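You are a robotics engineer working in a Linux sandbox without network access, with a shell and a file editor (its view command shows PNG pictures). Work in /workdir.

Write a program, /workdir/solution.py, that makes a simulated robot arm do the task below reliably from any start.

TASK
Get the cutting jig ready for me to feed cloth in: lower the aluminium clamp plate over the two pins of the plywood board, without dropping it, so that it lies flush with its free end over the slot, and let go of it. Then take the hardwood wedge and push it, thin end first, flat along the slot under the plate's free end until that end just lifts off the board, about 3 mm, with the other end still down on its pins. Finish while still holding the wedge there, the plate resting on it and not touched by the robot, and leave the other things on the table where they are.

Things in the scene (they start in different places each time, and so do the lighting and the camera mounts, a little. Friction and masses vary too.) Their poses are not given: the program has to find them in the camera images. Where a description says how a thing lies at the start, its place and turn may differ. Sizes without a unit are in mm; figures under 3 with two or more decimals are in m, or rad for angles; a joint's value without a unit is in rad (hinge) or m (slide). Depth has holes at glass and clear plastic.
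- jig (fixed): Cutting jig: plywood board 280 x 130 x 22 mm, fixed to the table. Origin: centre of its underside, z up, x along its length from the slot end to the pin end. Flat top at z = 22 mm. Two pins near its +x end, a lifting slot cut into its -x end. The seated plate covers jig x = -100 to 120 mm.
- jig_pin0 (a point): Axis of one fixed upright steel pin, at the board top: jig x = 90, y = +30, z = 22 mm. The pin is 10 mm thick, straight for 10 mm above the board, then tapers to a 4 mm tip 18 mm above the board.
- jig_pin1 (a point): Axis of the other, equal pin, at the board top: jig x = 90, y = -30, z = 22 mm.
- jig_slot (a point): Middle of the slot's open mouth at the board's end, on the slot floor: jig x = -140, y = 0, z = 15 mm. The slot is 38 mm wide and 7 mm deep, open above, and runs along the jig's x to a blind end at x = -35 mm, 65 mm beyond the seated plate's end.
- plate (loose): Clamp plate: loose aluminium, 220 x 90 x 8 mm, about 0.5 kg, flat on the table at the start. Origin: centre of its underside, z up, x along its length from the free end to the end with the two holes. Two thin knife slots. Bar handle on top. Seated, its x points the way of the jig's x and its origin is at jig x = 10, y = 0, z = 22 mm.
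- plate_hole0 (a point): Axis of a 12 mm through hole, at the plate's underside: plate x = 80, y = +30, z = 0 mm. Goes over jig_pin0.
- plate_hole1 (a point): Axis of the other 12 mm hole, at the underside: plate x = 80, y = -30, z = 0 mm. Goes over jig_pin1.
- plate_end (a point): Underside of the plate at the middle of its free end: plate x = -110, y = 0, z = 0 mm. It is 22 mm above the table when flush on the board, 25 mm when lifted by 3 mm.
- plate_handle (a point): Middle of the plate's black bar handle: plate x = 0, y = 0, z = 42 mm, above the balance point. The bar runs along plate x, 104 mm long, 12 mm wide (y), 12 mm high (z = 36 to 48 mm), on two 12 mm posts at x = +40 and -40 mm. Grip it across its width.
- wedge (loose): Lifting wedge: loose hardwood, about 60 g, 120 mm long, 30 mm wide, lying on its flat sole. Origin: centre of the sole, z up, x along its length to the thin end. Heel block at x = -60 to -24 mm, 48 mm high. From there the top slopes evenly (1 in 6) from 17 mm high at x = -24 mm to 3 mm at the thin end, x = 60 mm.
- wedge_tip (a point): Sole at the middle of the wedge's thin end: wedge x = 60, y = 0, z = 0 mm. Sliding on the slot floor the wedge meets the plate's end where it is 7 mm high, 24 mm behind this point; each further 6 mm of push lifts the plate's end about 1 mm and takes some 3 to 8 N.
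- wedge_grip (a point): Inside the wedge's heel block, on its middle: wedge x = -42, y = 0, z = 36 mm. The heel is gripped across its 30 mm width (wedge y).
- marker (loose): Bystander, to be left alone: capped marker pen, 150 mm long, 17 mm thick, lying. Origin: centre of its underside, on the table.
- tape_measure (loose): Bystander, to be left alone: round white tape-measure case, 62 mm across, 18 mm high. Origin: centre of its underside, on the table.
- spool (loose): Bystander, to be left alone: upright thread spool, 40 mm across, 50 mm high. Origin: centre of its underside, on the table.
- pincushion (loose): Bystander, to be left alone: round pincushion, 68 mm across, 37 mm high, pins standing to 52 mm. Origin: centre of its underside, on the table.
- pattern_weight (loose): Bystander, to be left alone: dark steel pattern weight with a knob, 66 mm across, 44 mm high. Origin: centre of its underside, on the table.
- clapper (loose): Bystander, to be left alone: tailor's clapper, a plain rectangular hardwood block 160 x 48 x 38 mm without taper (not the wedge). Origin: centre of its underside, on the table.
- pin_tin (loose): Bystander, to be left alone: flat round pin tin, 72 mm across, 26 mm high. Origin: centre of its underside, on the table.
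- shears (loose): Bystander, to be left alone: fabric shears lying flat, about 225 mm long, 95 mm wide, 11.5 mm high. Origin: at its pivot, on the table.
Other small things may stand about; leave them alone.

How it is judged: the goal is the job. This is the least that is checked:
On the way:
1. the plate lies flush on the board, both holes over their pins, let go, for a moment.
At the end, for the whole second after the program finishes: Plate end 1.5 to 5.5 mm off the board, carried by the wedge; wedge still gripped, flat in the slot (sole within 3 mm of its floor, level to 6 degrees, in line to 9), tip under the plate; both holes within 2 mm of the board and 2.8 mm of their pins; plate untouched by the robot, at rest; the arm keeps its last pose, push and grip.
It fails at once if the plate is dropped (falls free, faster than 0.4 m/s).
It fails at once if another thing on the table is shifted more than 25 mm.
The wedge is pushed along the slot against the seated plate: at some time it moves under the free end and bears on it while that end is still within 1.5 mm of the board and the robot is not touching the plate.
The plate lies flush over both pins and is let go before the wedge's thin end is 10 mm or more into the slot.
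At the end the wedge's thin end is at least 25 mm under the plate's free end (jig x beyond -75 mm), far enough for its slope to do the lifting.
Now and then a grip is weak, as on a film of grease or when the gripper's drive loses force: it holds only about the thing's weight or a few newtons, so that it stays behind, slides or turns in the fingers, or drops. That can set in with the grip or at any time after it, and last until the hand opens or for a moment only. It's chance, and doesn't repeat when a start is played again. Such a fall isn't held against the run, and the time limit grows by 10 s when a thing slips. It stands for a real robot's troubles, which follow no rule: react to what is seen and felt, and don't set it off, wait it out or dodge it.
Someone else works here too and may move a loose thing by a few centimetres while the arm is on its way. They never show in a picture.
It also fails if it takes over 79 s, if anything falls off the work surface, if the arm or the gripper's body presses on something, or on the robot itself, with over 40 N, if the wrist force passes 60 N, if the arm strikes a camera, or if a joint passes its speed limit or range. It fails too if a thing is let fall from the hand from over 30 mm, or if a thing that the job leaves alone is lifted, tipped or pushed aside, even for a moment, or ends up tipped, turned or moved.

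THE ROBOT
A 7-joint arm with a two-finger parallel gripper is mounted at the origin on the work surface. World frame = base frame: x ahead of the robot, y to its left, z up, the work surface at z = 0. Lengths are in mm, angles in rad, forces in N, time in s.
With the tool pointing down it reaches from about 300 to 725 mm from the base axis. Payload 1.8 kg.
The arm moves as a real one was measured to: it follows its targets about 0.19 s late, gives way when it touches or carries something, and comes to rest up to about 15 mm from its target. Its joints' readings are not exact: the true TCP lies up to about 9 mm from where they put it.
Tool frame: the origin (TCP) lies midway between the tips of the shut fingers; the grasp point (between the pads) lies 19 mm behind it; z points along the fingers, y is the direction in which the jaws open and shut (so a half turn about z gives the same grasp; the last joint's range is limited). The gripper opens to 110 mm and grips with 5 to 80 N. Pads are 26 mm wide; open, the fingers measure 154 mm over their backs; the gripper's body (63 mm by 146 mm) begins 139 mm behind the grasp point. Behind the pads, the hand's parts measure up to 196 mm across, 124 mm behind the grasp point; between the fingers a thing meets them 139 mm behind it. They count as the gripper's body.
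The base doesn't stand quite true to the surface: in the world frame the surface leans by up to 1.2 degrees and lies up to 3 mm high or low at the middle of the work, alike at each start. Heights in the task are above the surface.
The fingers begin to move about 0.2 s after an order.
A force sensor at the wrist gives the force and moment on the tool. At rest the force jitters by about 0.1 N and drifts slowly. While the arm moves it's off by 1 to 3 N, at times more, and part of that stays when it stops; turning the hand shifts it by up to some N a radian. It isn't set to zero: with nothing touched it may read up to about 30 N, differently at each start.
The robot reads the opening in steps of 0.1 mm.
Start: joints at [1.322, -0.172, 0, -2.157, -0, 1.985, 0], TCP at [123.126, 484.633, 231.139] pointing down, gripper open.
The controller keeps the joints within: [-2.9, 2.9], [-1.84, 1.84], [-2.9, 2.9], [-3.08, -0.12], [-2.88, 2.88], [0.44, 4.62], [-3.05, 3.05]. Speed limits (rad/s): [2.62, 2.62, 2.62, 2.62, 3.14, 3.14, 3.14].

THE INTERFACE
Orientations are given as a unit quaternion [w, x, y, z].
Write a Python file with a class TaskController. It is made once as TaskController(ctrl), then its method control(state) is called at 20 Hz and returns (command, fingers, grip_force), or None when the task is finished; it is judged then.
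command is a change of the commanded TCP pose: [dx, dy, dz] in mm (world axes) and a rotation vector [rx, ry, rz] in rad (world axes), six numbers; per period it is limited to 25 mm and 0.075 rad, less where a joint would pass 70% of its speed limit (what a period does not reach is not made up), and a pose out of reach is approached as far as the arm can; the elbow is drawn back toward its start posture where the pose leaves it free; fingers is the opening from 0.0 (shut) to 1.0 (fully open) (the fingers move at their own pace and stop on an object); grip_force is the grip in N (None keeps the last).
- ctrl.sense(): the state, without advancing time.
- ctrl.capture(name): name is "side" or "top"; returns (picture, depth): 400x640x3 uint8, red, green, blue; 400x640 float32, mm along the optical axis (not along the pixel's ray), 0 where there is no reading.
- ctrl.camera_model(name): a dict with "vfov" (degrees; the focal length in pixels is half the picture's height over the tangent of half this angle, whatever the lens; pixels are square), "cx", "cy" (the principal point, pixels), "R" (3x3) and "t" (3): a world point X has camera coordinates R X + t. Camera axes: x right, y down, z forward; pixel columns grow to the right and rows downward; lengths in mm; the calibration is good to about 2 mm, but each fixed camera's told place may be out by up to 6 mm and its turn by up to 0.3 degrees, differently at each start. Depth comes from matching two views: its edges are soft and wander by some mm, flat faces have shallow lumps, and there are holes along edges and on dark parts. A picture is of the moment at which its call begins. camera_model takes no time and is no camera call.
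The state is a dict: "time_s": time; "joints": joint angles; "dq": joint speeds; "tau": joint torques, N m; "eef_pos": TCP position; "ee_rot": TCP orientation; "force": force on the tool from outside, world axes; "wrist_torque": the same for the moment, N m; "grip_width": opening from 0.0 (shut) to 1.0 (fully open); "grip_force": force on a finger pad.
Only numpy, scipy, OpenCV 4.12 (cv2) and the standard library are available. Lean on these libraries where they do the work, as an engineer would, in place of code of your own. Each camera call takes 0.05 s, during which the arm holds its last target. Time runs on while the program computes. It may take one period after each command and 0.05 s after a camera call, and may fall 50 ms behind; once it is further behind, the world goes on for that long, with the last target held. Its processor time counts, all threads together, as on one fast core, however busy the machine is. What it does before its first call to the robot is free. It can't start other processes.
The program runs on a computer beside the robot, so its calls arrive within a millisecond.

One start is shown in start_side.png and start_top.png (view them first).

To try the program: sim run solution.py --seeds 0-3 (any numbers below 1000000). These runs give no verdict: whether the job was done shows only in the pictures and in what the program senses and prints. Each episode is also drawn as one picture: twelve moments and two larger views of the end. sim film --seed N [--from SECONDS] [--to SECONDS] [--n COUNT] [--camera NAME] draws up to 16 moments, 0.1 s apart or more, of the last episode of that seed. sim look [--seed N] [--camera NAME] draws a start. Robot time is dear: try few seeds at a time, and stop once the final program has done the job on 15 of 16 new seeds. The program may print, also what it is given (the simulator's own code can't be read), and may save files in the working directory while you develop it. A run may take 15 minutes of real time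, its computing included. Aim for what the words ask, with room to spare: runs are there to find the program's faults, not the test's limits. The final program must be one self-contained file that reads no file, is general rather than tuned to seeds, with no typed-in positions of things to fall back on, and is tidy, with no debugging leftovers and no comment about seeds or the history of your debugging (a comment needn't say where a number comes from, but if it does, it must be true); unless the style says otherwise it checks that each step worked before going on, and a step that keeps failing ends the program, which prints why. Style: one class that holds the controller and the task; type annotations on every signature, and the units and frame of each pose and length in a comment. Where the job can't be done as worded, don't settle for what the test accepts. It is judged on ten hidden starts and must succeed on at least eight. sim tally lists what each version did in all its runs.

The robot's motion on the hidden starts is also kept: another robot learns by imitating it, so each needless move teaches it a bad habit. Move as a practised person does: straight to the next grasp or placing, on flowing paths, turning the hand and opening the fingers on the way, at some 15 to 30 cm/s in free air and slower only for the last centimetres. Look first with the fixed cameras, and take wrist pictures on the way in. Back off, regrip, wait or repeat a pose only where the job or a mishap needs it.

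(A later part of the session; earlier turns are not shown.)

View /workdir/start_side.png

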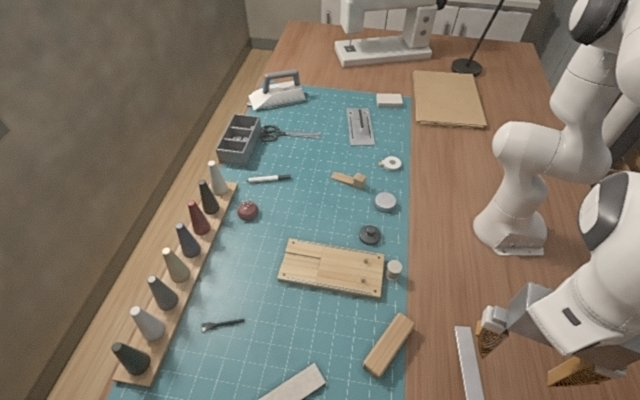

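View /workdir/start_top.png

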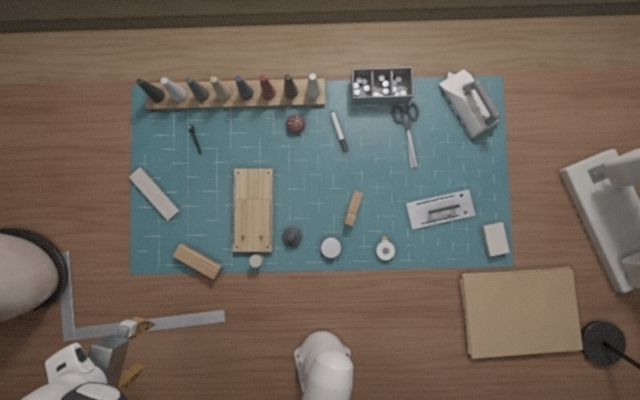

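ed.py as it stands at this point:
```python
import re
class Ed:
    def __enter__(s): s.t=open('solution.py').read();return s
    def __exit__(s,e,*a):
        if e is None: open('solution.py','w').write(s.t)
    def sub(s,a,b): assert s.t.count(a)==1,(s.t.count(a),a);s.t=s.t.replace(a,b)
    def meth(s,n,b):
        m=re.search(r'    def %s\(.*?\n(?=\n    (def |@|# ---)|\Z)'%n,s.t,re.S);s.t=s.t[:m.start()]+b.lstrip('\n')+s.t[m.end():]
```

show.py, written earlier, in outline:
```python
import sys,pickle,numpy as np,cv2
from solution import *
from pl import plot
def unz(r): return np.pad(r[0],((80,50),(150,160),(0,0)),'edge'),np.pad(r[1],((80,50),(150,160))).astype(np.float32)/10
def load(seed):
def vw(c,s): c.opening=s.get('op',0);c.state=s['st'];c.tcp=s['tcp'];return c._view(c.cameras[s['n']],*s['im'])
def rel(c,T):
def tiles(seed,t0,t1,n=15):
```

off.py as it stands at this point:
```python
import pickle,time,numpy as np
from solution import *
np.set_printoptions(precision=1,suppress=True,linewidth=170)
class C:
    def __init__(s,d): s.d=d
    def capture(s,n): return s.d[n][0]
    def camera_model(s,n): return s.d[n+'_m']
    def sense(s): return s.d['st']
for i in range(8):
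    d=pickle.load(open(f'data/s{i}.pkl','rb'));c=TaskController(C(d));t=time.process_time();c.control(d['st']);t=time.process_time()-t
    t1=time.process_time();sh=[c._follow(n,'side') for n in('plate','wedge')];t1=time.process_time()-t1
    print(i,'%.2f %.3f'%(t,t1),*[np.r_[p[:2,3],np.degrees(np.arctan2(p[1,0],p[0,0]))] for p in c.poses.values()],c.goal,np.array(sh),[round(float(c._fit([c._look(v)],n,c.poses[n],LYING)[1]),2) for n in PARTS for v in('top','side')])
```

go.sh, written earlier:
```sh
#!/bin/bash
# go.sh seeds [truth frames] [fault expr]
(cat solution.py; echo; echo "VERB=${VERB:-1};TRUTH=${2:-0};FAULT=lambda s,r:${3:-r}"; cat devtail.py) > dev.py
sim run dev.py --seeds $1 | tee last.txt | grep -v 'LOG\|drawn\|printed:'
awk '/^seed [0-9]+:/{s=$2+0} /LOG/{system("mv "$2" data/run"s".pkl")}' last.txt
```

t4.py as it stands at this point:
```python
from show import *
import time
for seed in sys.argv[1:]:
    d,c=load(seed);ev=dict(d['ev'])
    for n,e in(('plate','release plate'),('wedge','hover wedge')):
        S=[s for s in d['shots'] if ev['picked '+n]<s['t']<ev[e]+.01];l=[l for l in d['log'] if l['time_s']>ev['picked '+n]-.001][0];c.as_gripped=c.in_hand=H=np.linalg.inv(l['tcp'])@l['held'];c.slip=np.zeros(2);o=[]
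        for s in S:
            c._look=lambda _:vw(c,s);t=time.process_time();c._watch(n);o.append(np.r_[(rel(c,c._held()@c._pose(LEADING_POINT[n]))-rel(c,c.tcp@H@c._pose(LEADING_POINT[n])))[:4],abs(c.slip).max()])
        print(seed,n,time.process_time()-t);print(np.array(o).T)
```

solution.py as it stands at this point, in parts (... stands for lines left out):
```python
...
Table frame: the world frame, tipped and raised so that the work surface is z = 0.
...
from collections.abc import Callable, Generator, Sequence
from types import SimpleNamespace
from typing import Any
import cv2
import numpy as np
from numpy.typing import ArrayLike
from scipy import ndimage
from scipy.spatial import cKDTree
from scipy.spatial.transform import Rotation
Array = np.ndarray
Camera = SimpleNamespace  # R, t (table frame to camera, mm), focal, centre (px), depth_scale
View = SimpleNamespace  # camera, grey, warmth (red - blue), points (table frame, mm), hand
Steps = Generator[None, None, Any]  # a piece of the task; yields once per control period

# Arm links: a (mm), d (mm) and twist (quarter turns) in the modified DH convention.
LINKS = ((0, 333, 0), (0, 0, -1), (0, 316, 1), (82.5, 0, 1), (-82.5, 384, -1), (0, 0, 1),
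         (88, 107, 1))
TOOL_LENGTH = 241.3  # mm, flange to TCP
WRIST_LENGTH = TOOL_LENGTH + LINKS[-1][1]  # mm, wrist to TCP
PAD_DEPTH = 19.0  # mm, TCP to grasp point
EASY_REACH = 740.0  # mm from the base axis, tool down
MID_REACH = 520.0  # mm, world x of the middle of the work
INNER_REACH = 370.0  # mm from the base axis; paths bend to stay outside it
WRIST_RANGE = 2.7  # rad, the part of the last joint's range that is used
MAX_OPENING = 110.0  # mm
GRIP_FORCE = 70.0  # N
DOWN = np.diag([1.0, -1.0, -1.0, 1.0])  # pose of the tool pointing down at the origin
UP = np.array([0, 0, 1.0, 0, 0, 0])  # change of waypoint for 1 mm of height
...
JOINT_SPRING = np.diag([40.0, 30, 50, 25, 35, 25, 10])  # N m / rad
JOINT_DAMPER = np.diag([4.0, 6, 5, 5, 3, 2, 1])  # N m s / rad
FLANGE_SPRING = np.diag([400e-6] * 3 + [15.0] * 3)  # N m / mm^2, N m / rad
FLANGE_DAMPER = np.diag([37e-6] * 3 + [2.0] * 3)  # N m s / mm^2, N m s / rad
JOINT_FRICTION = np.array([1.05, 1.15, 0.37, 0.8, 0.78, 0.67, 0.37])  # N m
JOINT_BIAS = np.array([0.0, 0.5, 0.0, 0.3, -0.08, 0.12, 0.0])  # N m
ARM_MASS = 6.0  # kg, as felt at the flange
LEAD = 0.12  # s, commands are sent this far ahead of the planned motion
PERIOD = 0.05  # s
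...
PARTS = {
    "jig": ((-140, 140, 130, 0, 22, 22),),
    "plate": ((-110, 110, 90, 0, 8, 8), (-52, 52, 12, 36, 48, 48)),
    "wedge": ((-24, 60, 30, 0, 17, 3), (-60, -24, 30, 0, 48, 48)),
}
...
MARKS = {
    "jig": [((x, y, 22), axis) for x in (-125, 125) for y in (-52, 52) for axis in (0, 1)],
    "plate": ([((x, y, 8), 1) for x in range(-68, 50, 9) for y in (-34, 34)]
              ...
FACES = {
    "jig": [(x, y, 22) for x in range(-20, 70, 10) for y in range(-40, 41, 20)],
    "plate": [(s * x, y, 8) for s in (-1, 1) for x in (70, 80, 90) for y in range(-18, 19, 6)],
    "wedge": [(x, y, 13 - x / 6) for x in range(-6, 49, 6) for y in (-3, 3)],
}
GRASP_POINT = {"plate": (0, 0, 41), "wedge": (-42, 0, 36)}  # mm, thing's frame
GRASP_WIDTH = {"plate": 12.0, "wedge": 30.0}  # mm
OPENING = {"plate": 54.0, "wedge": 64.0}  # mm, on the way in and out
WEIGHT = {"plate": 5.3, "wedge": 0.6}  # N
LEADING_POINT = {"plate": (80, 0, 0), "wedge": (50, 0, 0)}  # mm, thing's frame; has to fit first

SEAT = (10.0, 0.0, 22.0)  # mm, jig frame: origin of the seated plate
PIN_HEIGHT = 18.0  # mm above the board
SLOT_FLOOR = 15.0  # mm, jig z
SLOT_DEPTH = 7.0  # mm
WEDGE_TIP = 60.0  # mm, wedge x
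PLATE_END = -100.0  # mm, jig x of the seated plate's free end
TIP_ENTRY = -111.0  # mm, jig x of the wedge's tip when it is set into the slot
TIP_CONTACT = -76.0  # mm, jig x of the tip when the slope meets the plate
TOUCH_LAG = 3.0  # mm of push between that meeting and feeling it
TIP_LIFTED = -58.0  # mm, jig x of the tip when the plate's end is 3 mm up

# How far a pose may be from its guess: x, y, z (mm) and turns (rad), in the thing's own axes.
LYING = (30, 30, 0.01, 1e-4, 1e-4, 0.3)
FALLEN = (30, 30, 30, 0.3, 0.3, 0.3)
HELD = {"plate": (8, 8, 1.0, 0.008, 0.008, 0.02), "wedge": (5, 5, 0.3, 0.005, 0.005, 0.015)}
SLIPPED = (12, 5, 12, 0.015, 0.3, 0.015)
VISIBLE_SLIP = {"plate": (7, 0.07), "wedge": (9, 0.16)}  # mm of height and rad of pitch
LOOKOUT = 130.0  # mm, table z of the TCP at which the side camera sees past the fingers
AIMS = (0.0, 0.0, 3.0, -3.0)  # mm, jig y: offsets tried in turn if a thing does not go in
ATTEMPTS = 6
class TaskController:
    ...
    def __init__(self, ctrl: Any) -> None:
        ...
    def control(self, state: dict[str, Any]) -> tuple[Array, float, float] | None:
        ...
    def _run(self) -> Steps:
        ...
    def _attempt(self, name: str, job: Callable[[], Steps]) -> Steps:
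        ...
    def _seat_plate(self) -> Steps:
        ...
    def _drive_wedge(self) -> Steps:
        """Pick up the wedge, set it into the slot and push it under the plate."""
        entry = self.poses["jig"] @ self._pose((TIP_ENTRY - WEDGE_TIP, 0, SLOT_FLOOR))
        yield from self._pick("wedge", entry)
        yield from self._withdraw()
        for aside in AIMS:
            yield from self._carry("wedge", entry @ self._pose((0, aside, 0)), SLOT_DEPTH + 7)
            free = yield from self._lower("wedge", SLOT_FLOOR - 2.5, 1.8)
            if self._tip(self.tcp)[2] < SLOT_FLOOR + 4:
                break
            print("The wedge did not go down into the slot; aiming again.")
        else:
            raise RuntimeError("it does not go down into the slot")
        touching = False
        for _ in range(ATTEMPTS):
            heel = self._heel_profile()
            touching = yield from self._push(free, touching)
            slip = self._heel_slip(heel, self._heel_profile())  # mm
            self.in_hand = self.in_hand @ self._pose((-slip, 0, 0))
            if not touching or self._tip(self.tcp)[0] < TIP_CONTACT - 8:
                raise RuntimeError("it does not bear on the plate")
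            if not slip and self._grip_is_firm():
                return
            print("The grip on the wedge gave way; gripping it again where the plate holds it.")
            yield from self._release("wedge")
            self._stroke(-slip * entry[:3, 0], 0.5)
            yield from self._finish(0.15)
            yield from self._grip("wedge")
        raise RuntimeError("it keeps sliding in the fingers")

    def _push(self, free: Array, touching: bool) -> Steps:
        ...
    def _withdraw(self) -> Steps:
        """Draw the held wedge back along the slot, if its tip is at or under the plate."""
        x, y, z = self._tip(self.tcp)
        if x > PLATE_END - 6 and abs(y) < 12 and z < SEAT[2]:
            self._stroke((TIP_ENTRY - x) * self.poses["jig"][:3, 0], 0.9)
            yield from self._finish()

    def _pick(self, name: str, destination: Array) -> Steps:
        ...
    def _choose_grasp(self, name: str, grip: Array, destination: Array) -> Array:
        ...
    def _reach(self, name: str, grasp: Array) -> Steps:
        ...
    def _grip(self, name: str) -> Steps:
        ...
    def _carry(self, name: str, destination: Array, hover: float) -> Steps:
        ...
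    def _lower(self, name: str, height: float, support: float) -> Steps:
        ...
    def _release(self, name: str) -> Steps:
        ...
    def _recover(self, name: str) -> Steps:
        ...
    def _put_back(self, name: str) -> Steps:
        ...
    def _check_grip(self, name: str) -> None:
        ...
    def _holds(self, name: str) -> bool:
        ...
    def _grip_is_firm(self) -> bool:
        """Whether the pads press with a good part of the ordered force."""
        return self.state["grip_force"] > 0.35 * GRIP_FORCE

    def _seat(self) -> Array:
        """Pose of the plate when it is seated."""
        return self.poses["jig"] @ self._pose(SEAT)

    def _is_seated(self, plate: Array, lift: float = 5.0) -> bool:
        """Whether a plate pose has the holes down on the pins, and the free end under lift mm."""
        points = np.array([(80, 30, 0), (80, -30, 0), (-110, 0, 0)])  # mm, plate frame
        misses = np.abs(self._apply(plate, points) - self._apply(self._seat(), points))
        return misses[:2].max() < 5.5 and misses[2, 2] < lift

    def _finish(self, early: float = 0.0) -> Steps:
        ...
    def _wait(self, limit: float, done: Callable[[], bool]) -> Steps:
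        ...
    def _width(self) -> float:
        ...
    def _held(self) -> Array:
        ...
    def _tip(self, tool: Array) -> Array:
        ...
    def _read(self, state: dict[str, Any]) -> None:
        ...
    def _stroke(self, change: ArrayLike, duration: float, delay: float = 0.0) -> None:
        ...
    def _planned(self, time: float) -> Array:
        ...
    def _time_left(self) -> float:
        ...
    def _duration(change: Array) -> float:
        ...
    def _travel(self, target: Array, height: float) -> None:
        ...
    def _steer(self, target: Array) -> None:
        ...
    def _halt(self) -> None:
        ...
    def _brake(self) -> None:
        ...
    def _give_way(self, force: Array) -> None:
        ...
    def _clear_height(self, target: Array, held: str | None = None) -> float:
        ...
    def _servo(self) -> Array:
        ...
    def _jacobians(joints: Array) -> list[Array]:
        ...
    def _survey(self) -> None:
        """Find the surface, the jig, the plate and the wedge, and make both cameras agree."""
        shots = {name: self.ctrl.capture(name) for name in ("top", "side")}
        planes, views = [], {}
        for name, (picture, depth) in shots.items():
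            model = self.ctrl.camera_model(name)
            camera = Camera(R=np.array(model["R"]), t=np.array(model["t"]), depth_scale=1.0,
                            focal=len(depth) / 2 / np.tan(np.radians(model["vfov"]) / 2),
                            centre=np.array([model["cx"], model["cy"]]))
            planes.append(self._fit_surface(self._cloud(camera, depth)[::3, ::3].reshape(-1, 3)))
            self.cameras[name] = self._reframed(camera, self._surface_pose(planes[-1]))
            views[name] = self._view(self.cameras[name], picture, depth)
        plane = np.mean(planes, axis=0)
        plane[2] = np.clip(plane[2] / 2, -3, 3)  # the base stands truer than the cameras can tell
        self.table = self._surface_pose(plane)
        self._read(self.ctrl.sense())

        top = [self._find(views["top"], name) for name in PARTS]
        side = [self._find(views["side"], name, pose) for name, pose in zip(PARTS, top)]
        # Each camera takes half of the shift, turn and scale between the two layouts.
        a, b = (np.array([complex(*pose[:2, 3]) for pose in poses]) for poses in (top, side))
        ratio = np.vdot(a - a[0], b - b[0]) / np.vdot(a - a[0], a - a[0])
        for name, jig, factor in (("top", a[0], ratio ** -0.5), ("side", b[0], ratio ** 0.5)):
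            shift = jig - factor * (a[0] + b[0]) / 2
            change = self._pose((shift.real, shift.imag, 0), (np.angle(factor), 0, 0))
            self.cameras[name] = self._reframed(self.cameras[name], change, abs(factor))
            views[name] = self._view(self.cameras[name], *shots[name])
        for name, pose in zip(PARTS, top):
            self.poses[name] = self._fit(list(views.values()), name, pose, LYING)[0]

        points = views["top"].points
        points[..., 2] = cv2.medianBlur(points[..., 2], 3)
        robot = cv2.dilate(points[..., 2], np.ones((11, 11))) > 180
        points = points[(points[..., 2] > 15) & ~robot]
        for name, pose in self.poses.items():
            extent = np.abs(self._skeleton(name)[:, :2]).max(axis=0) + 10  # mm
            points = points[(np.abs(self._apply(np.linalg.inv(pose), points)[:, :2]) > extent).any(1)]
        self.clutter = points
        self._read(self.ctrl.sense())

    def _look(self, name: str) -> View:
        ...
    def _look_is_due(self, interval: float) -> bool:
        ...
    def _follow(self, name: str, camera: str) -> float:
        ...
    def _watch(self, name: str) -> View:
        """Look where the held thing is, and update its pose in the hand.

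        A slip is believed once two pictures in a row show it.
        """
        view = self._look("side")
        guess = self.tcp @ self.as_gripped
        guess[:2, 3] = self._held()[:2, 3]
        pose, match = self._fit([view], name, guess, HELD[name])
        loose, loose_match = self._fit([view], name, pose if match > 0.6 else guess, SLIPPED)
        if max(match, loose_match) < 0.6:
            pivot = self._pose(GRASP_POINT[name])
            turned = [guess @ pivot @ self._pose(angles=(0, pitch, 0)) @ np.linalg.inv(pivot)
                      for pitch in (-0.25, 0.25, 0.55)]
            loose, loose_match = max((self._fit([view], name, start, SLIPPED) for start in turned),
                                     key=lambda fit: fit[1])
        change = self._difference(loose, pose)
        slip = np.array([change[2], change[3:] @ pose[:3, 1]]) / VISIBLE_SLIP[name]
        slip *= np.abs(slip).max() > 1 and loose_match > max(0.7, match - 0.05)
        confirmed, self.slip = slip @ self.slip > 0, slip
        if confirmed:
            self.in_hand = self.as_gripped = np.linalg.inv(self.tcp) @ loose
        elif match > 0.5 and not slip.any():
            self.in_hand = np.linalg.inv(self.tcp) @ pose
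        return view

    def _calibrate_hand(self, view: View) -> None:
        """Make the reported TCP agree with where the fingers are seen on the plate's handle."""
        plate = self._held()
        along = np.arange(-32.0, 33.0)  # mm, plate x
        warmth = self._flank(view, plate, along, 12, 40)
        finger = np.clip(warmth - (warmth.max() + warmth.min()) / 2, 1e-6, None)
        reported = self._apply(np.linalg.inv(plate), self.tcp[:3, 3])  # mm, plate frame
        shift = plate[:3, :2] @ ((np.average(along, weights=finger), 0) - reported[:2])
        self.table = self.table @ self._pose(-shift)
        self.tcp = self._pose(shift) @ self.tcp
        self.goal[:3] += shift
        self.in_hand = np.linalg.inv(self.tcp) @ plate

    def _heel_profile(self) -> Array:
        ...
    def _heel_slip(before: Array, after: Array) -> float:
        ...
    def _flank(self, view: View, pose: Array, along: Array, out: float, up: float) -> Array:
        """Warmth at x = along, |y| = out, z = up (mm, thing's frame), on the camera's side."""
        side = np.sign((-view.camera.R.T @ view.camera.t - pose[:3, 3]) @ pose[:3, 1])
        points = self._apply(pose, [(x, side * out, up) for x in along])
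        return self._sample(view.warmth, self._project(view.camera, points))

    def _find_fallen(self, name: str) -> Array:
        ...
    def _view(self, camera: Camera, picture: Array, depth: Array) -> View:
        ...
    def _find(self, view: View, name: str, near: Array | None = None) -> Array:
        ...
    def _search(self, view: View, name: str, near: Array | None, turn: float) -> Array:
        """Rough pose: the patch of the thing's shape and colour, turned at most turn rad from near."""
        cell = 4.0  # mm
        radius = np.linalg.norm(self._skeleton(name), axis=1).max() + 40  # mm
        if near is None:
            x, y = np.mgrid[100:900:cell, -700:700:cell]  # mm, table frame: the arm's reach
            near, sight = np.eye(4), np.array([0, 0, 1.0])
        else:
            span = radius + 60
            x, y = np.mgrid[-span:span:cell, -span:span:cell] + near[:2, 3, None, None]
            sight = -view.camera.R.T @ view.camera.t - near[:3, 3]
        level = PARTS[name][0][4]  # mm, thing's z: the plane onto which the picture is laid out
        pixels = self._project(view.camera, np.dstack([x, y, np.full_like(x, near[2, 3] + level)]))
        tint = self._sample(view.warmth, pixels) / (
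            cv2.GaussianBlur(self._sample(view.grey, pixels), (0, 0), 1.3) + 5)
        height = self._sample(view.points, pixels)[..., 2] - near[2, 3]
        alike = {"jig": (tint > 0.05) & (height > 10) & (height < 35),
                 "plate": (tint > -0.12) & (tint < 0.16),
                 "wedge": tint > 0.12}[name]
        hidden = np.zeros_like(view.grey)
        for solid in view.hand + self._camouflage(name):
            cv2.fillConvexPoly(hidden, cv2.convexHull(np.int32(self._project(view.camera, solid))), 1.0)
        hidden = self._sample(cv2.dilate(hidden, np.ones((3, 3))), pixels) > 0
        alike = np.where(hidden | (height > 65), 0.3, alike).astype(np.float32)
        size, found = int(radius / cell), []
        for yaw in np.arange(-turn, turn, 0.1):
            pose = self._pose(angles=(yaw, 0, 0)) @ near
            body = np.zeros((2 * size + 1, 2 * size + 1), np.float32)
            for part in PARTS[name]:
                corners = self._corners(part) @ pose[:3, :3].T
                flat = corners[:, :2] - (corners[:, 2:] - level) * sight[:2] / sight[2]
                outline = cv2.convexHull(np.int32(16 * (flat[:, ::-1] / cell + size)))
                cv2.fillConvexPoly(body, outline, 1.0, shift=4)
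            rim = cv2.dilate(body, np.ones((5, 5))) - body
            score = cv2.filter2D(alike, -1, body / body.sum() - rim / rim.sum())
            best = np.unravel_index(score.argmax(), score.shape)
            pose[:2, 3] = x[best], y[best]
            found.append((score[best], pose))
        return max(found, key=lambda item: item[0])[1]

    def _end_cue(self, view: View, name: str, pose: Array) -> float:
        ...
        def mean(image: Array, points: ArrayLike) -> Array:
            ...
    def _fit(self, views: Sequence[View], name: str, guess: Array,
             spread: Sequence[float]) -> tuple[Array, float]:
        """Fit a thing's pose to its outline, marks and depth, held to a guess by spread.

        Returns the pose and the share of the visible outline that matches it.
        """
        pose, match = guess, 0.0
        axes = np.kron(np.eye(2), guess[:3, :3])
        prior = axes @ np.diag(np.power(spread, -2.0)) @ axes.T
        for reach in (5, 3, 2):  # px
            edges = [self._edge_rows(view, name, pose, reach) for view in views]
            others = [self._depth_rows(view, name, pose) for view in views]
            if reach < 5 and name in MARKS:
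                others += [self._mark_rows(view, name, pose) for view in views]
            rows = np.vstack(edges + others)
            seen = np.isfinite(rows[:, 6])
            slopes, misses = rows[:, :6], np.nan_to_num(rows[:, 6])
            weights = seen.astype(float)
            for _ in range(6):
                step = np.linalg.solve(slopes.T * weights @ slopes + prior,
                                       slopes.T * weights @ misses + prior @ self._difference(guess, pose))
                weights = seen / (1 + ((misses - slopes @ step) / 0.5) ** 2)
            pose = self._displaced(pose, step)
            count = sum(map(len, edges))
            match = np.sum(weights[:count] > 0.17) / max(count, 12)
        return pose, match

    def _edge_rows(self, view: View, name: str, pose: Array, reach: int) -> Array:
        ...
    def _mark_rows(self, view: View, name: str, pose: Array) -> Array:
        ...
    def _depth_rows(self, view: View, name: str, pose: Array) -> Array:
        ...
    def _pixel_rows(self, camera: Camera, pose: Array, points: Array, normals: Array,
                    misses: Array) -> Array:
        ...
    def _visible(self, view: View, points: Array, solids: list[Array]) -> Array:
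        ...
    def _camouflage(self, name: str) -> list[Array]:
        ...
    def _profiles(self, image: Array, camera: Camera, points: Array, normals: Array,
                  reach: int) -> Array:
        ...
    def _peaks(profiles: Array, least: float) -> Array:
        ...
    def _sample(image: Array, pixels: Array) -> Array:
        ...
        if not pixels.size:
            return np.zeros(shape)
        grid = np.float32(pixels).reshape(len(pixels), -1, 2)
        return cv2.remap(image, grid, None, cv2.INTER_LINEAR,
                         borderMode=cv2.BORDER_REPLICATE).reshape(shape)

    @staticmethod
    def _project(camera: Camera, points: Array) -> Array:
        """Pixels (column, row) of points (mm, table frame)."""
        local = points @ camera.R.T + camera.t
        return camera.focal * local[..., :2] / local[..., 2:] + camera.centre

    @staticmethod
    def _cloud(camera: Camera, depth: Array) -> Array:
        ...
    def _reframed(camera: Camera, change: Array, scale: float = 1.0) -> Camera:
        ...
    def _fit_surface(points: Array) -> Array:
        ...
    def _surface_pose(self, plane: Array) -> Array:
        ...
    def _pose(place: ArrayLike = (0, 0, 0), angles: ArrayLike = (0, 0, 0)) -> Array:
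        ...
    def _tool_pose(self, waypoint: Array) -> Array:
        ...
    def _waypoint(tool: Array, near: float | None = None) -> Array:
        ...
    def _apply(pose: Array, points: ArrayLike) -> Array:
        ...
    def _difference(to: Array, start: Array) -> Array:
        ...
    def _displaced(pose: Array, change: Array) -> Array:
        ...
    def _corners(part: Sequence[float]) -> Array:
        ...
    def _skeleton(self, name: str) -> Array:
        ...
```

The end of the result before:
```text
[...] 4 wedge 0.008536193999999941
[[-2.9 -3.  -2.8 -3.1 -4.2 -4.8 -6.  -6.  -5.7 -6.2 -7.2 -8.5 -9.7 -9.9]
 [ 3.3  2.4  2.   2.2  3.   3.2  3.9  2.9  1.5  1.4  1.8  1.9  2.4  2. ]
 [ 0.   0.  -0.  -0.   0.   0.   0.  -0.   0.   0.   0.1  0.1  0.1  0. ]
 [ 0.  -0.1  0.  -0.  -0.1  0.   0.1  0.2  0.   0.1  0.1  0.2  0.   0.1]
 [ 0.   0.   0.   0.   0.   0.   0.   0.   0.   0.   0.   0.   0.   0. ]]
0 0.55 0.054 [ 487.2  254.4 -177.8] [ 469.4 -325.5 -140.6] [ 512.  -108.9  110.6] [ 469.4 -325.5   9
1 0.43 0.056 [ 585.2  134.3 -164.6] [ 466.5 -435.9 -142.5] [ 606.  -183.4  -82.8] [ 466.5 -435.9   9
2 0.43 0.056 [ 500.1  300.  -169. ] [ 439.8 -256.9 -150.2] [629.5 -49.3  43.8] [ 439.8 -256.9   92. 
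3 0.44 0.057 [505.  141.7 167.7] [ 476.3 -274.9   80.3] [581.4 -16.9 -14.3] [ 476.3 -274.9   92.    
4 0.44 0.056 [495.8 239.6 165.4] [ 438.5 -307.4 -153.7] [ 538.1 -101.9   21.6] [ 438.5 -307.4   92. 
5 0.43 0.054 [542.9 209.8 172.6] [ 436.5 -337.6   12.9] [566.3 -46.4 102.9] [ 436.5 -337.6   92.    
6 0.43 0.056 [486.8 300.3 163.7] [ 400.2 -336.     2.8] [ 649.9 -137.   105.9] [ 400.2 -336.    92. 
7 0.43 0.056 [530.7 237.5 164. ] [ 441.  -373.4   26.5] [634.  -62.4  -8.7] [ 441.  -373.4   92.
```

```bash
cd /workdir; cat > e4.py <<'E'
from ed import Ed
with Ed() as e:
    e.sub('''        pose, match = self._fit([view], name, guess, HELD[name])
''','''        spread = np.array(HELD[name])
        tip = self._apply(guess, [(WEDGE_TIP, 0, 0)])
        if name == "wedge" and not self._visible(view, tip, self._camouflage(name))[0]:
            spread[0] = 0.01  # only the tip shows where the wedge is along its length
        pose, match = self._fit([view], name, guess, spread)
''')
    e.sub("spread: Sequence[float])","spread: ArrayLike)")
    e.sub('''        along = np.arange(-32.0, 33.0)  # mm, plate x
        warmth = self._flank(view, plate, along, 12, 40)
        finger = np.clip(warmth - (warmth.max() + warmth.min()) / 2, 1e-6, None)
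''','''        # The pad's edge that faces the camera stands out against the bar, whatever the hand hides.
        facing = np.sign((self._eye(view.camera) - plate[:3, 3]) @ plate[:3, 0])
        along = facing * np.arange(40, -20, -0.5)  # mm, plate x
        warmth = self._flank(view, plate, along, 6, 42)
        edge = along[np.argmax(warmth > (warmth.max() + warmth[0]) / 2)]  # mm, plate x
''')
    e.sub("(np.average(along, weights=finger), 0)","(edge - facing * PAD_WIDTH / 2, 0)")
    e.sub("PAD_DEPTH = ","PAD_WIDTH = 26.0  # mm\nPAD_DEPTH = ")
    e.t=e.t.replace("-view.camera.R.T @ view.camera.t","self._eye(view.camera)")
    e.sub('''    def _project(''','''    def _eye(camera: Camera) -> Array:
        """Where the camera is: mm, table frame."""
        return -camera.R.T @ camera.t

    @staticmethod
    def _project(''')
    e.sub("TIP_ENTRY = -111.0  # mm, jig x of the wedge's tip when it is set into the slot","TIP_ENTRY = (-117.0, -109.0)  # mm, range of jig x for the wedge's tip when it is set into the slot")
    e.sub("(TIP_ENTRY - x)","(TIP_ENTRY[1] - 3 - x)")
    e.sub('''        entry = self.poses["jig"] @ self._pose((TIP_ENTRY - WEDGE_TIP, 0, SLOT_FLOOR))
''','''        entry = self._entry()
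''')
    e.sub('''    def _is_seated(''','''    def _entry(self) -> Array:
        """Pose of the wedge when set into the slot: short of the plate, its heel clear of things."""
        x, y, _ = self._apply(np.linalg.inv(self.poses["jig"]), self.clutter).T
        behind = x[(x < PLATE_END) & (np.abs(y) < 20)].max(initial=-np.inf)  # mm, jig x
        tip = np.clip(behind + 2 * WEDGE_TIP + 10, *TIP_ENTRY)  # mm, jig x
        return self.poses["jig"] @ self._pose((tip - WEDGE_TIP, 0, SLOT_FLOOR))

    def _is_seated(''')
    e.sub("(points[..., 2] > 15)","(points[..., 2] > 12)")
E
python3 e4.py; cat > t5.py <<'E'
from show import *
for seed in sys.argv[1:]:
    d,c=load(seed);ev=dict(d['ev']);s=min(d['shots'],key=lambda s:abs(s['t']-ev['release plate']));v=vw(c,s);P=s['fits'][0][4][0];c.in_hand=np.linalg.inv(c.tcp)@P;a=c.tcp.copy();c._calibrate_hand(v);print(seed,(c.tcp-a)[:3,3],d['extra'].get('cal'))
E
python3 t5.py 0 1 2 3 4; ./go.sh 3-8
```

```text
0 [-2.6 -0.3 -0. ] None
1 [-7.6  5.1 -0. ] [-9.6  4.6 -0. ]
2 [2.2 3.3 0. ] [2.3 3.3 0. ]
3 [0.7 0.4 0. ] [1.2 0.3 0. ]
4 [-7.1  0.8 -0. ] [-10.6   1.7  -0.1]
seed 3: ran (25.47 s, 0.52 s of it while the program computed)
  peaks (forces smoothed over 0.04 s; joint_speed as a share of its limit): {'wrist_N': 9.19, 'joint_speed': 0.41}; upsets: ['plate was moved 25 mm at 3.2 s']
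      3.42 follow plate top 23.7
      5.57 picked plate [-44.3 396.8   0.  -87.5   0.   -0. ] kin [-44.3 396.8   0.  -87.5   0.   -0. ] w 9.0
      8.27 hover plate [10.8 -0.1 52.4 -0.  -0.   0.2] kin [ 5.5  1.7 53.5 -0.5  0.1 -0. ] w 9.0
      9.37 down plate [10.9 -1.3 23.5  0.2  0.  -0. ] kin [ 5.6  0.4 24.5 -0.3  0.1 -0.2] w 9.0
      9.37 release plate [10.1 -0.9 23.7 -0.9  0.3 -0.4] kin [ 6.3 -0.3 24.5 -0.3  0.1 -0.2] w 9.0
      15.17 picked wedge [-108.2  138.8    0.   177.9    0.    -0. ] kin [-108.2  138.8    0.   177.9    0.    -0. ] w 27.5
      19.82 hover wedge [-168.8    0.    31.7    0.1   -0.1    0.1] kin [-172.    -0.6   31.7    0.    -0.1    0.1] w 27.5
      20.62 down wedge [-169.1    0.1   14.1    0.    -0.     0. ] kin [-172.3   -0.6   14.1   -0.    -0.     0. ] w 27.5
      23.52 pushed [-119.     0.1   15.6    0.     0.1    0. ] kin [-132.2   -0.5   15.6    0.     0.1    0. ] w 27.5
    Done: the plate is on its pins and its free end rests on the wedge.
      heel [(0.0, -28.0)] cal [-0.6  0.9  0. ]
seed 4: ran (22.53 s, 0.48 s of it while the program computed)
  peaks (forces smoothed over 0.04 s; joint_speed as a share of its limit): {'wrist_N': 9.33, 'joint_speed': 0.41}
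      5.58 picked plate [-82.1 543.9   0.   40.9  -0.    0. ] kin [-82.1 543.9   0.   40.9  -0.    0. ] w 9.0
      8.78 hover plate [ 9.9 -0.6 52.7  0.1 -0.1  0.1] kin [ 6.9 -3.4 52.3 -0.8  0.1 -0.2] w 9.0
      9.88 down plate [10.7  0.4 22.2  0.1 -0.   0.2] kin [ 7.7 -2.3 21.8 -0.8  0.2 -0.1] w 9.0
      9.88 release plate [ 9.4  0.5 21.7 -1.   0.3 -0.3] kin [14.1  0.4 21.8 -0.8  0.2 -0.1] w 9.0
      13.58 picked wedge [-126.8  319.9    0.  -143.9    0.    -0. ] kin [-126.8  319.9    0.  -143.9    0.    -0. ] w 27.6
      17.43 hover wedge [-176.8    0.2   30.5    0.1   -0.1    0.1] kin [-177.6    2.5   30.5    0.    -0.1    0.1] w 29.3
      18.43 down wedge [-177.2    0.1   12.4    0.    -0.     0. ] kin [-177.9    2.4   12.5   -0.1   -0.     0. ] w 29.3
      20.58 pushed [-118.5   -0.1   14.1   -0.     0.1   -0. ] kin [-129.3    2.2   14.1   -0.1    0.1   -0. ] w 27.0
    Done: the plate is on its pins and its free end rests on the wedge.
      heel [(0.0, -3.1)] cal [-6.9 -1.  -0. ]
seed 5: ran (26.56 s, 0.56 s of it while the program computed)
  peaks (forces smoothed over 0.04 s; joint_speed as a share of its limit): {'wrist_N': 8.7, 'joint_speed': 0.45}
      5.74 picked plate [  33.7  556.8    0.  -159.5    0.    -0. ] kin [  33.7  556.8    0.  -159.5    0.    -0. ] w 9.0
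      9.84 hover plate [10.5 -0.6 51.9  0.2 -0.1 -0.1] kin [ 2.3  0.6 52.4 -0.2 -0.1 -0.2] w 9.0
      11.04 down plate [10.1 -0.2 21.4  0.1  0.1  0.2] kin [ 1.9  1.  21.9 -0.2  0.1  0.1] w 9.0
      11.04 release plate [ 9.4  0.2 21.7 -1.2  0.  -0.1] kin [ 9.1  0.2 21.9 -0.2  0.1  0.1] w 9.0
      18.19 picked wedge [-56.7 251.1   0.  -69.5   0.    0. ] kin [-56.7 251.1   0.  -69.5   0.    0. ] w 27.6
      20.69 hover wedge [-176.3   -0.6   33.8   -0.    -0.1   -0.1] kin [-176.4    0.8   33.9   -0.1   -0.1   -0.1] w 27.6
      21.44 down wedge [-177.1    0.2   15.5   -0.     0.     0. ] kin [-177.2    1.6   15.5   -0.1    0.     0. ] w 27.6
      24.54 pushed [-119.     0.3   15.6   -0.     0.1   -0.1] kin [-121.1    1.7   15.6   -0.1    0.1   -0.1] w 27.6
    Done: the plate is on its pins and its free end rests on the wedge.
      heel [(0.0, -5.3)] cal [-7.1  1.8  0. ]
seed 6: ran (22.75 s, 0.5 s of it while the program computed)
  peaks (forces smoothed over 0.04 s; joint_speed as a share of its limit): {'wrist_N': 8.62, 'joint_speed': 0.26}
      5.70 picked plate [ -94.9  634.9    0.  -161.     0.    -0. ] kin [ -94.9  634.9    0.  -161.     0.    -0. ] w 9.0
      9.90 hover plate [10.7  0.1 52.4 -0.  -0.1  0.1] kin [ 1.3 -2.5 52.7 -0.3 -0.   0. ] w 9.0
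      11.00 down plate [10.7 -0.8 23.9  0.1  0.1  0.1] kin [ 1.3 -3.4 24.2 -0.3  0.2 -0. ] w 9.0
      11.00 release plate [ 9.6 -0.3 23.7 -0.8  0.4 -0.1] kin [ 7.5 -0.3 24.1 -0.3  0.2 -0. ] w 9.0
      15.30 picked wedge [-279.3  373.9    0.   -57.7    0.     0. ] kin [-279.3  373.9    0.   -57.7    0.     0. ] w 27.6
      17.95 hover wedge [-176.6   -0.6   31.9    0.    -0.1   -0.1] kin [-174.6    0.8   31.9    0.    -0.1   -0.1] w 27.6
      18.65 down wedge [-177.3    0.5   15.8   -0.     0.     0.1] kin [-175.3    1.9   15.8   -0.     0.     0.1] w 27.6
      20.80 pushed [-119.     0.6   16.1   -0.     0.1    0.1] kin [-117.9    2.    16.1    0.     0.1    0.1] w 27.6
    Done: the plate is on its pins and its free end rests on the wedge.
      heel [(0.0, -9.5)] cal [-6.8 -1.2 -0. ]
seed 7: ran (25.42 s, 0.47 s of it while the program computed)
  peaks (forces smoothed over 0.04 s; joint_speed as a share of its limit): {'wrist_N': 8.78, 'joint_speed': 0.4}
      5.87 picked plate [ -81.4  611.8    0.  -137.6    0.    -0. ] kin [ -81.4  611.8    0.  -137.6    0.    -0. ] w 9.0
      9.52 hover plate [11.  -0.8 52.5 -0.  -0.2  0. ] kin [ 4.9 -1.7 53.4 -0.4 -0.1 -0. ] w 9.0
      10.52 down plate [11.  -0.7 22.3  0.  -0.   0.1] kin [ 4.9 -1.7 23.2 -0.4  0.1  0. ] w 9.0
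      10.52 release plate [10.1  0.3 22.4 -0.8  0.3 -0.1] kin [ 7.   0.4 23.2 -0.4  0.1  0. ] w 9.0
      16.12 picked wedge [-181.5  260.     0.  -172.6   -0.    -0. ] kin [-181.5  260.     0.  -172.6   -0.    -0. ] w 27.6
      20.52 hover wedge [-176.4   -0.2   33.3    0.2   -0.1    0.1] kin [-184.     2.5   33.3    0.2   -0.1    0.1] w 27.6
      21.37 down wedge [-176.8   -0.3   13.8   -0.    -0.1   -0. ] kin [-184.3    2.3   13.8   -0.    -0.1   -0. ] w 27.6
      23.47 pushed [-118.5   -0.1   15.5   -0.    -0.     0. ] kin [-135.1    2.6   15.5   -0.    -0.     0. ] w 27.6
    Done: the plate is on its pins and its free end rests on the wedge.
      heel [(0.0, -12.3)] cal [-2.6 -1.4 -0. ]
seed 8: ran (24.43 s, 0.48 s of it while the program computed)
  peaks (forces smoothed over 0.04 s; joint_speed as a share of its limit): {'wrist_N': 7.21, 'joint_speed': 0.57}; upsets: ['plate was moved 16 mm at 3.8 s']
      4.23 follow plate side 17.2
      5.88 picked plate [-131.8  627.3    0.   121.7   -0.    -0. ] kin [-131.8  627.3    0.   121.7   -0.    -0. ] w 9.0
      10.93 hover plate [ 9.1  1.9 48.1 -0.1  0.2  0. ] kin [ 3.  -6.1 48.4 -0.5  0.3 -0.2] w 5.9
      12.08 down plate [11.2  0.4 22.5  0.1 -0.   0.1] kin [ 5.1 -7.5 22.8 -0.3  0.1 -0. ] w 5.9
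      12.08 release plate [ 9.7  0.5 22.3 -1.   0.4 -0.1] kin [11.2 -0.6 22.7 -0.3  0.1 -0. ] w 5.9
      15.93 picked wedge [-170.3  278.9    0.   -99.     0.     0. ] kin [-170.3  278.9    0.   -99.     0.     0. ] w 27.0
      18.83 hover wedge [-177.3   -0.4   33.1    0.1    0.     0.1] kin [-174.9   -0.6   33.1    0.2    0.     0.1] w 27.0
      19.63 down wedge [-176.8   -0.2   14.8    0.    -0.     0. ] kin [-174.5   -0.4   14.8    0.1   -0.     0. ] w 27.0
      22.48 pushed [-119.    -0.1   16.1    0.1    0.2    0.2] kin [-119.9   -0.3   16.1    0.2    0.2    0.2] w 27.0
    Done: the plate is on its pins and its free end rests on the wedge.
      heel [(0.0, -7.8)] cal [-7.4 -5.5 -0.1]
6 run
```

```bash
cd /workdir; cat > t6.py <<'E'
from show import *
S=[];tt=np.arange(-.8,3.2,.05)+10;o=[]
for seed in sys.argv[1:]:
    d,c=load(seed);ev=dict(d['ev']);L=[l for l in d['log'] if l['time_s']>ev['down wedge']-.8];t=np.array([l['time_s'] for l in L])-ev['down wedge']+10;R=c.poses['jig'][:3,:3]
    F=np.array([l['force'] for l in L]);M=np.array([l['wrist_torque'] for l in L]);H=np.linalg.inv(L[16]['tcp'])@L[16]['held'];X=np.array([rel(c,l['tcp']@H@c._pose((60,0,0))) for l in L])
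    Y=np.c_[(F-F[:6].mean(0))@R,((M-M[:6].mean(0))@R)[:,1]*3,(X[:,0]+76)/10,(X[:,2]-15).clip(-4,4)];S.append((seed,np.array([np.interp(tt,t,y) for y in Y.T]).T));o+=tiles(seed,ev['hover wedge']-.2,ev['pushed']+.01,3)
    k=np.argmax((Y[:,3]>(Y[-8:,3].mean()+.6)/2)&(t>10.4));print(seed,'onset',X[k,0].round(1),'end',X[-1,0].round(1),'creep',(d['extra']['end']['eef_pos']-L[-1]['eef_pos'])@R)
plot(S,'pics/p.png',tt);save(o)
E
python3 t6.py 3 4 5 6 7 8
```

View /workdir/pics/p.png

View /workdir/pics/z.png

```text
3 onset -89.2 end -68.9 creep [ 0.  0. -0.]
4 onset -84.3 end -68.5 creep [ 0.   0.  -0.1]
5 onset -75.1 end -61.0 creep [ 0.1 -0.1  0. ]
6 onset -74.7 end -59.9 creep [ 0. -0. -0.]
7 onset -83.2 end -67.4 creep [-0.   0.1 -0. ]
8 onset -77.3 end -62.1 creep [ 0.1  0.2 -0.1]
```

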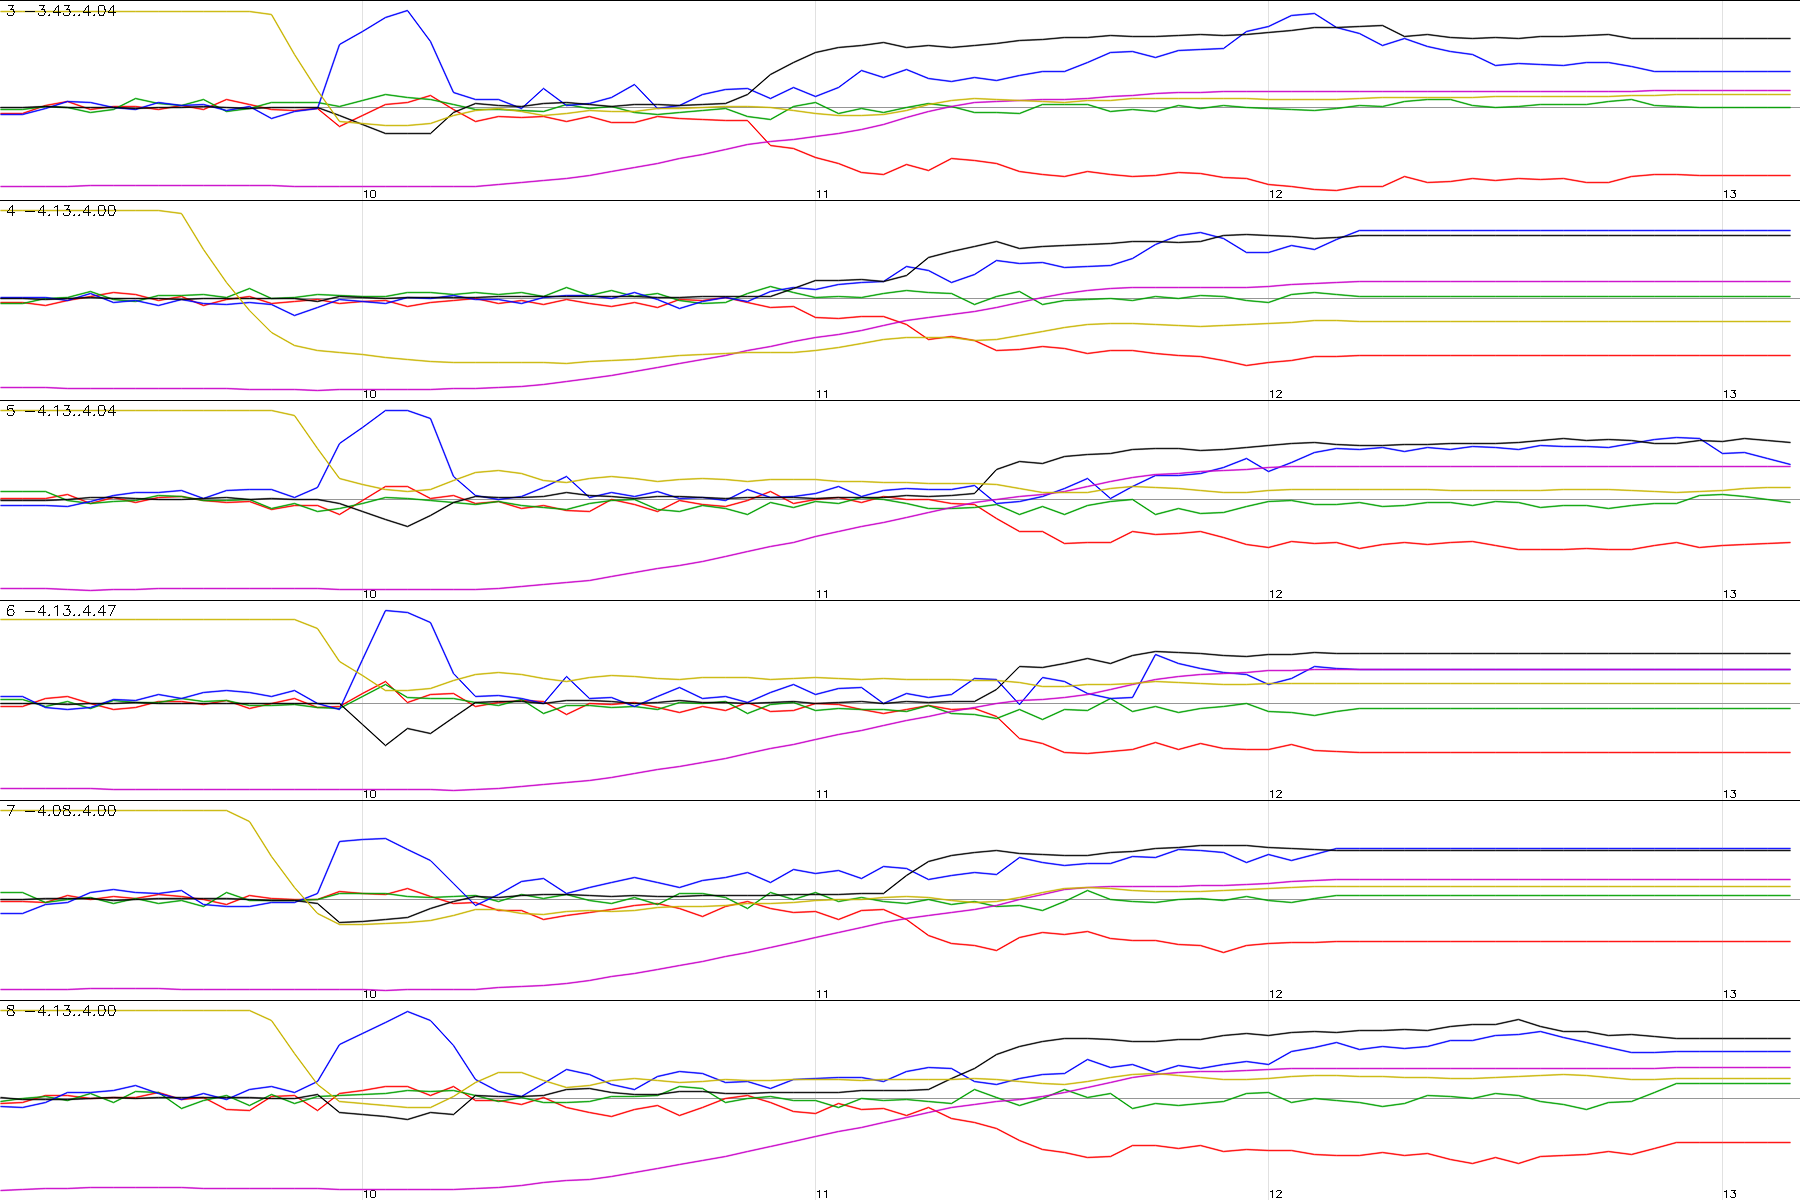

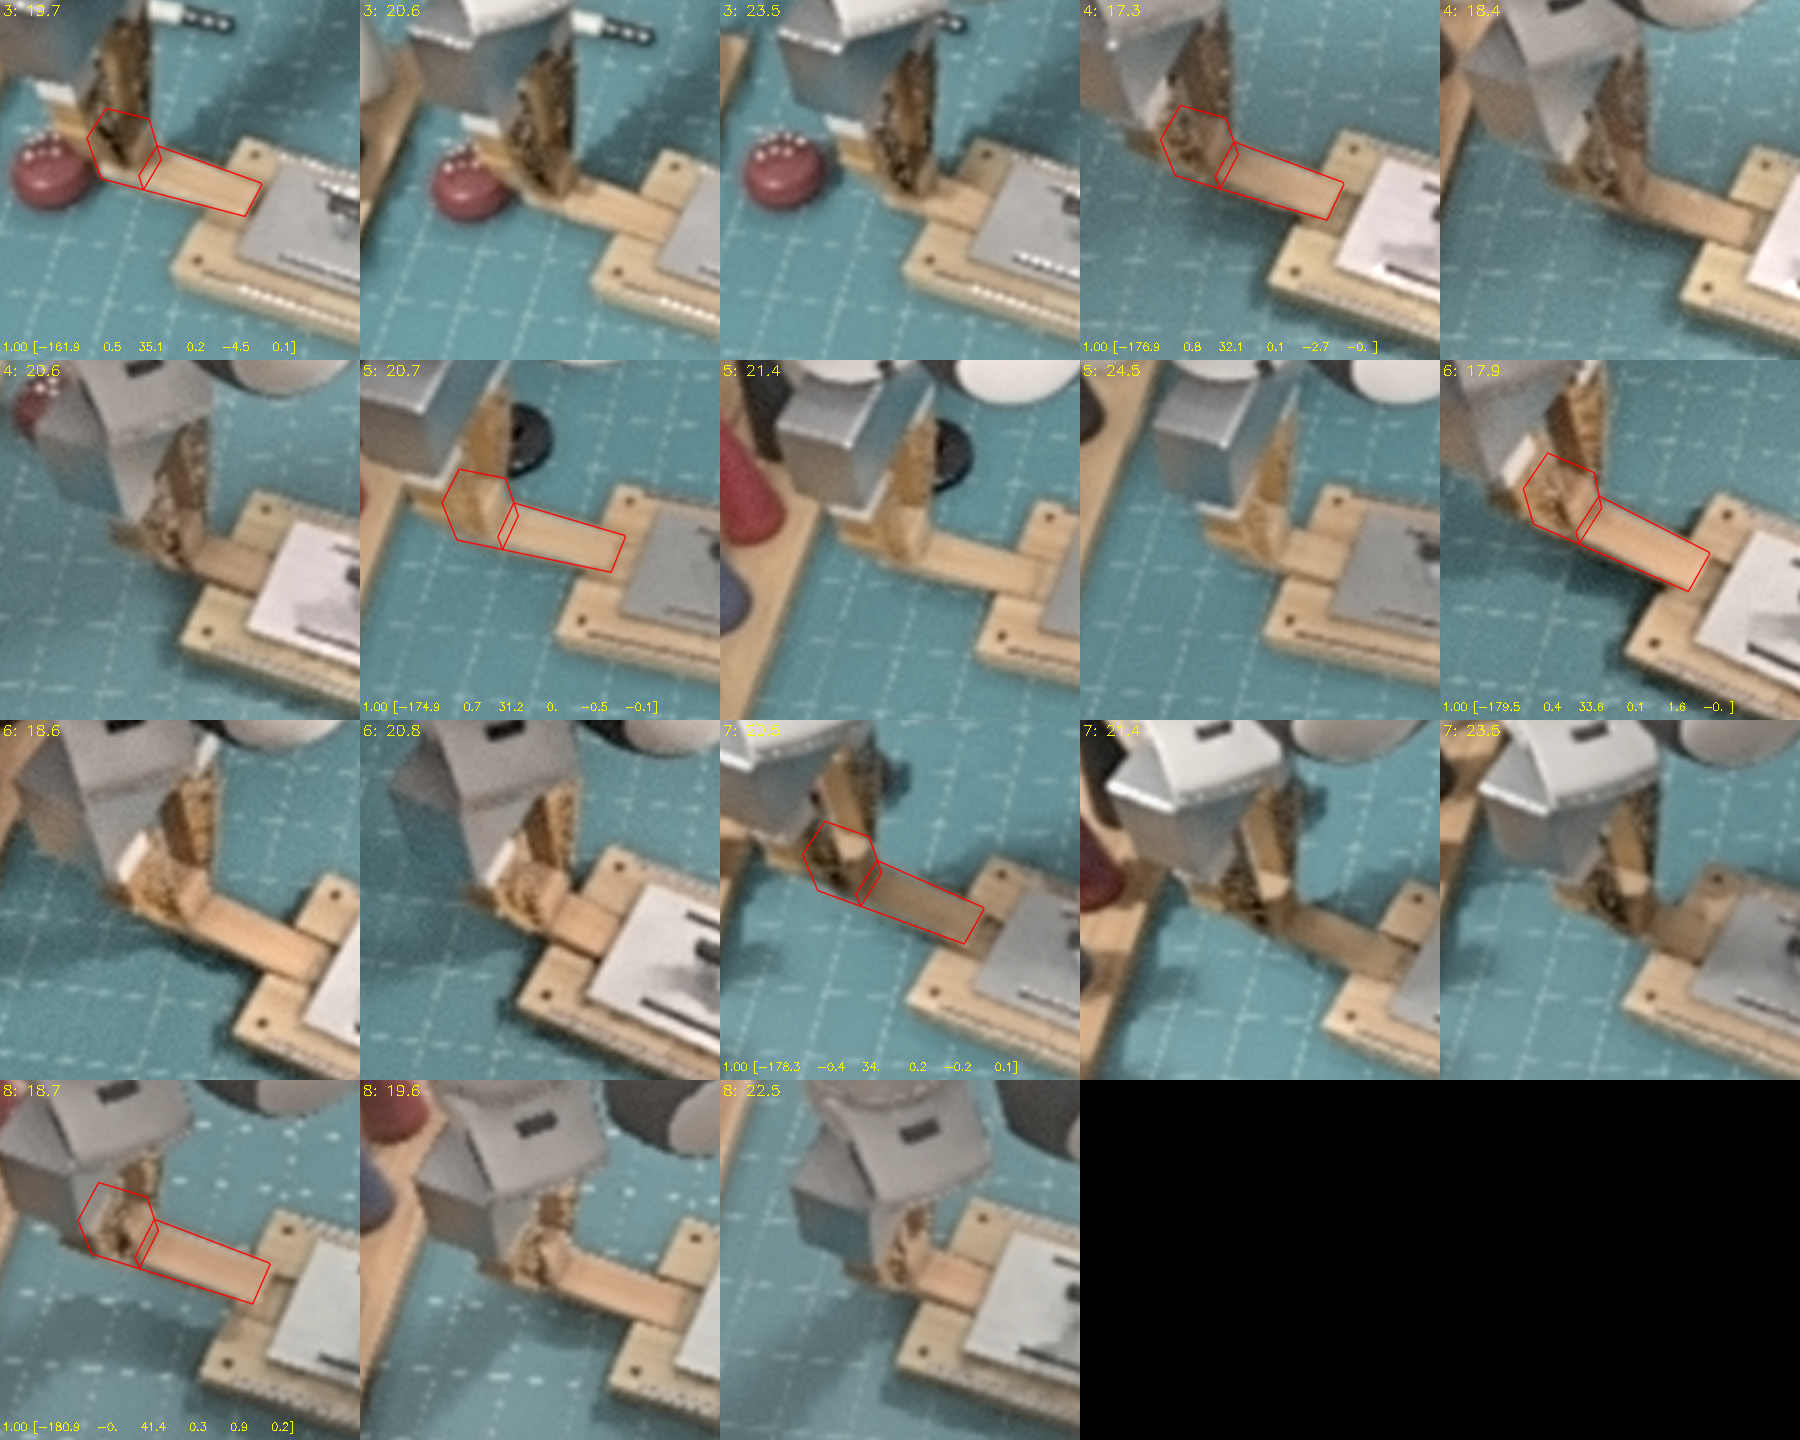

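```bash
cd /workdir; cat > t7.py <<'E'
from show import *
G=np.array([(x,y,8) for x in range(-98,70,4) for y in range(-32,33,4) if x<-66 or y<-12],float)
def hs(c,v):
    S=c._seat();P=c._apply(S,G);h=c._sample(v.points,np.round(c._project(v.camera,P)))[:,2]-30
    ok=c._visible(v,P,[c._apply(S,c._corners((-52,52,12,8,48,48)))])&(abs(h)<12);return np.where(ok,h,np.nan)
import warnings;warnings.simplefilter('ignore')
for seed in sys.argv[1:]:
    d,c=load(seed);ev=dict(d['ev']);B=np.array([hs(c,vw(c,s)) for s in d['shots'] if s['n']=='side' and ev['picked wedge']-1.5<s['t']<ev['down wedge']+.01]);b=np.nanmean(B,0);lev=(110-G[:,0])/220
    f=lambda h:np.nansum((h-b)*lev)/np.sum(lev**2*np.isfinite(h-b))
    c.tcp=d['log'][-1]['tcp'];A=np.array([f(hs(c,c._view(c.cameras['side'],*unz(i)))) for i in d['extra']['after']]);print(seed,'lift %.2f sd %.2f'%(A.mean(),A.std()),len(B),'before sd %.2f'%np.nanstd([f(h) for h in B]),'abs %.1f'%(A.mean()-f(0*b)))
E
python3 t7.py 0 1 2 3 4 5 6 7 8; cat >> off.py <<'E'
    x,y,z=c._apply(np.linalg.inv(c.poses['jig']),c.clutter).T;print('   behind',x[(x<-100)&(abs(y)<20)].max(initial=-999))
E
python3 off.py | grep behind
```

```text
0 lift 1.84 sd 0.57 19 before sd 0.64 abs 0.2
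1 lift 3.90 sd 0.72 13 before sd 0.70 abs 2.3
2 lift 3.20 sd 0.64 17 before sd 0.78 abs 2.4
3 lift 3.11 sd 0.68 22 before sd 0.56 abs 1.7
4 lift 2.52 sd 0.59 16 before sd 0.57 abs 0.8
5 lift 2.64 sd 0.63 12 before sd 0.87 abs 0.9
6 lift 1.44 sd 0.49 12 before sd 0.78 abs 0.0
7 lift 2.26 sd 0.64 20 before sd 0.69 abs -0.1
8 lift 2.35 sd 0.72 14 before sd 0.62 abs 0.0
   behind -352.67717602729863
   behind -256.89153493476465
   behind -347.92288772978293
   behind -229.57582054959983
   behind -358.6128836200181
   behind -304.6557367284994
   behind -361.68261944770506
   behind -313.77520826117154
```

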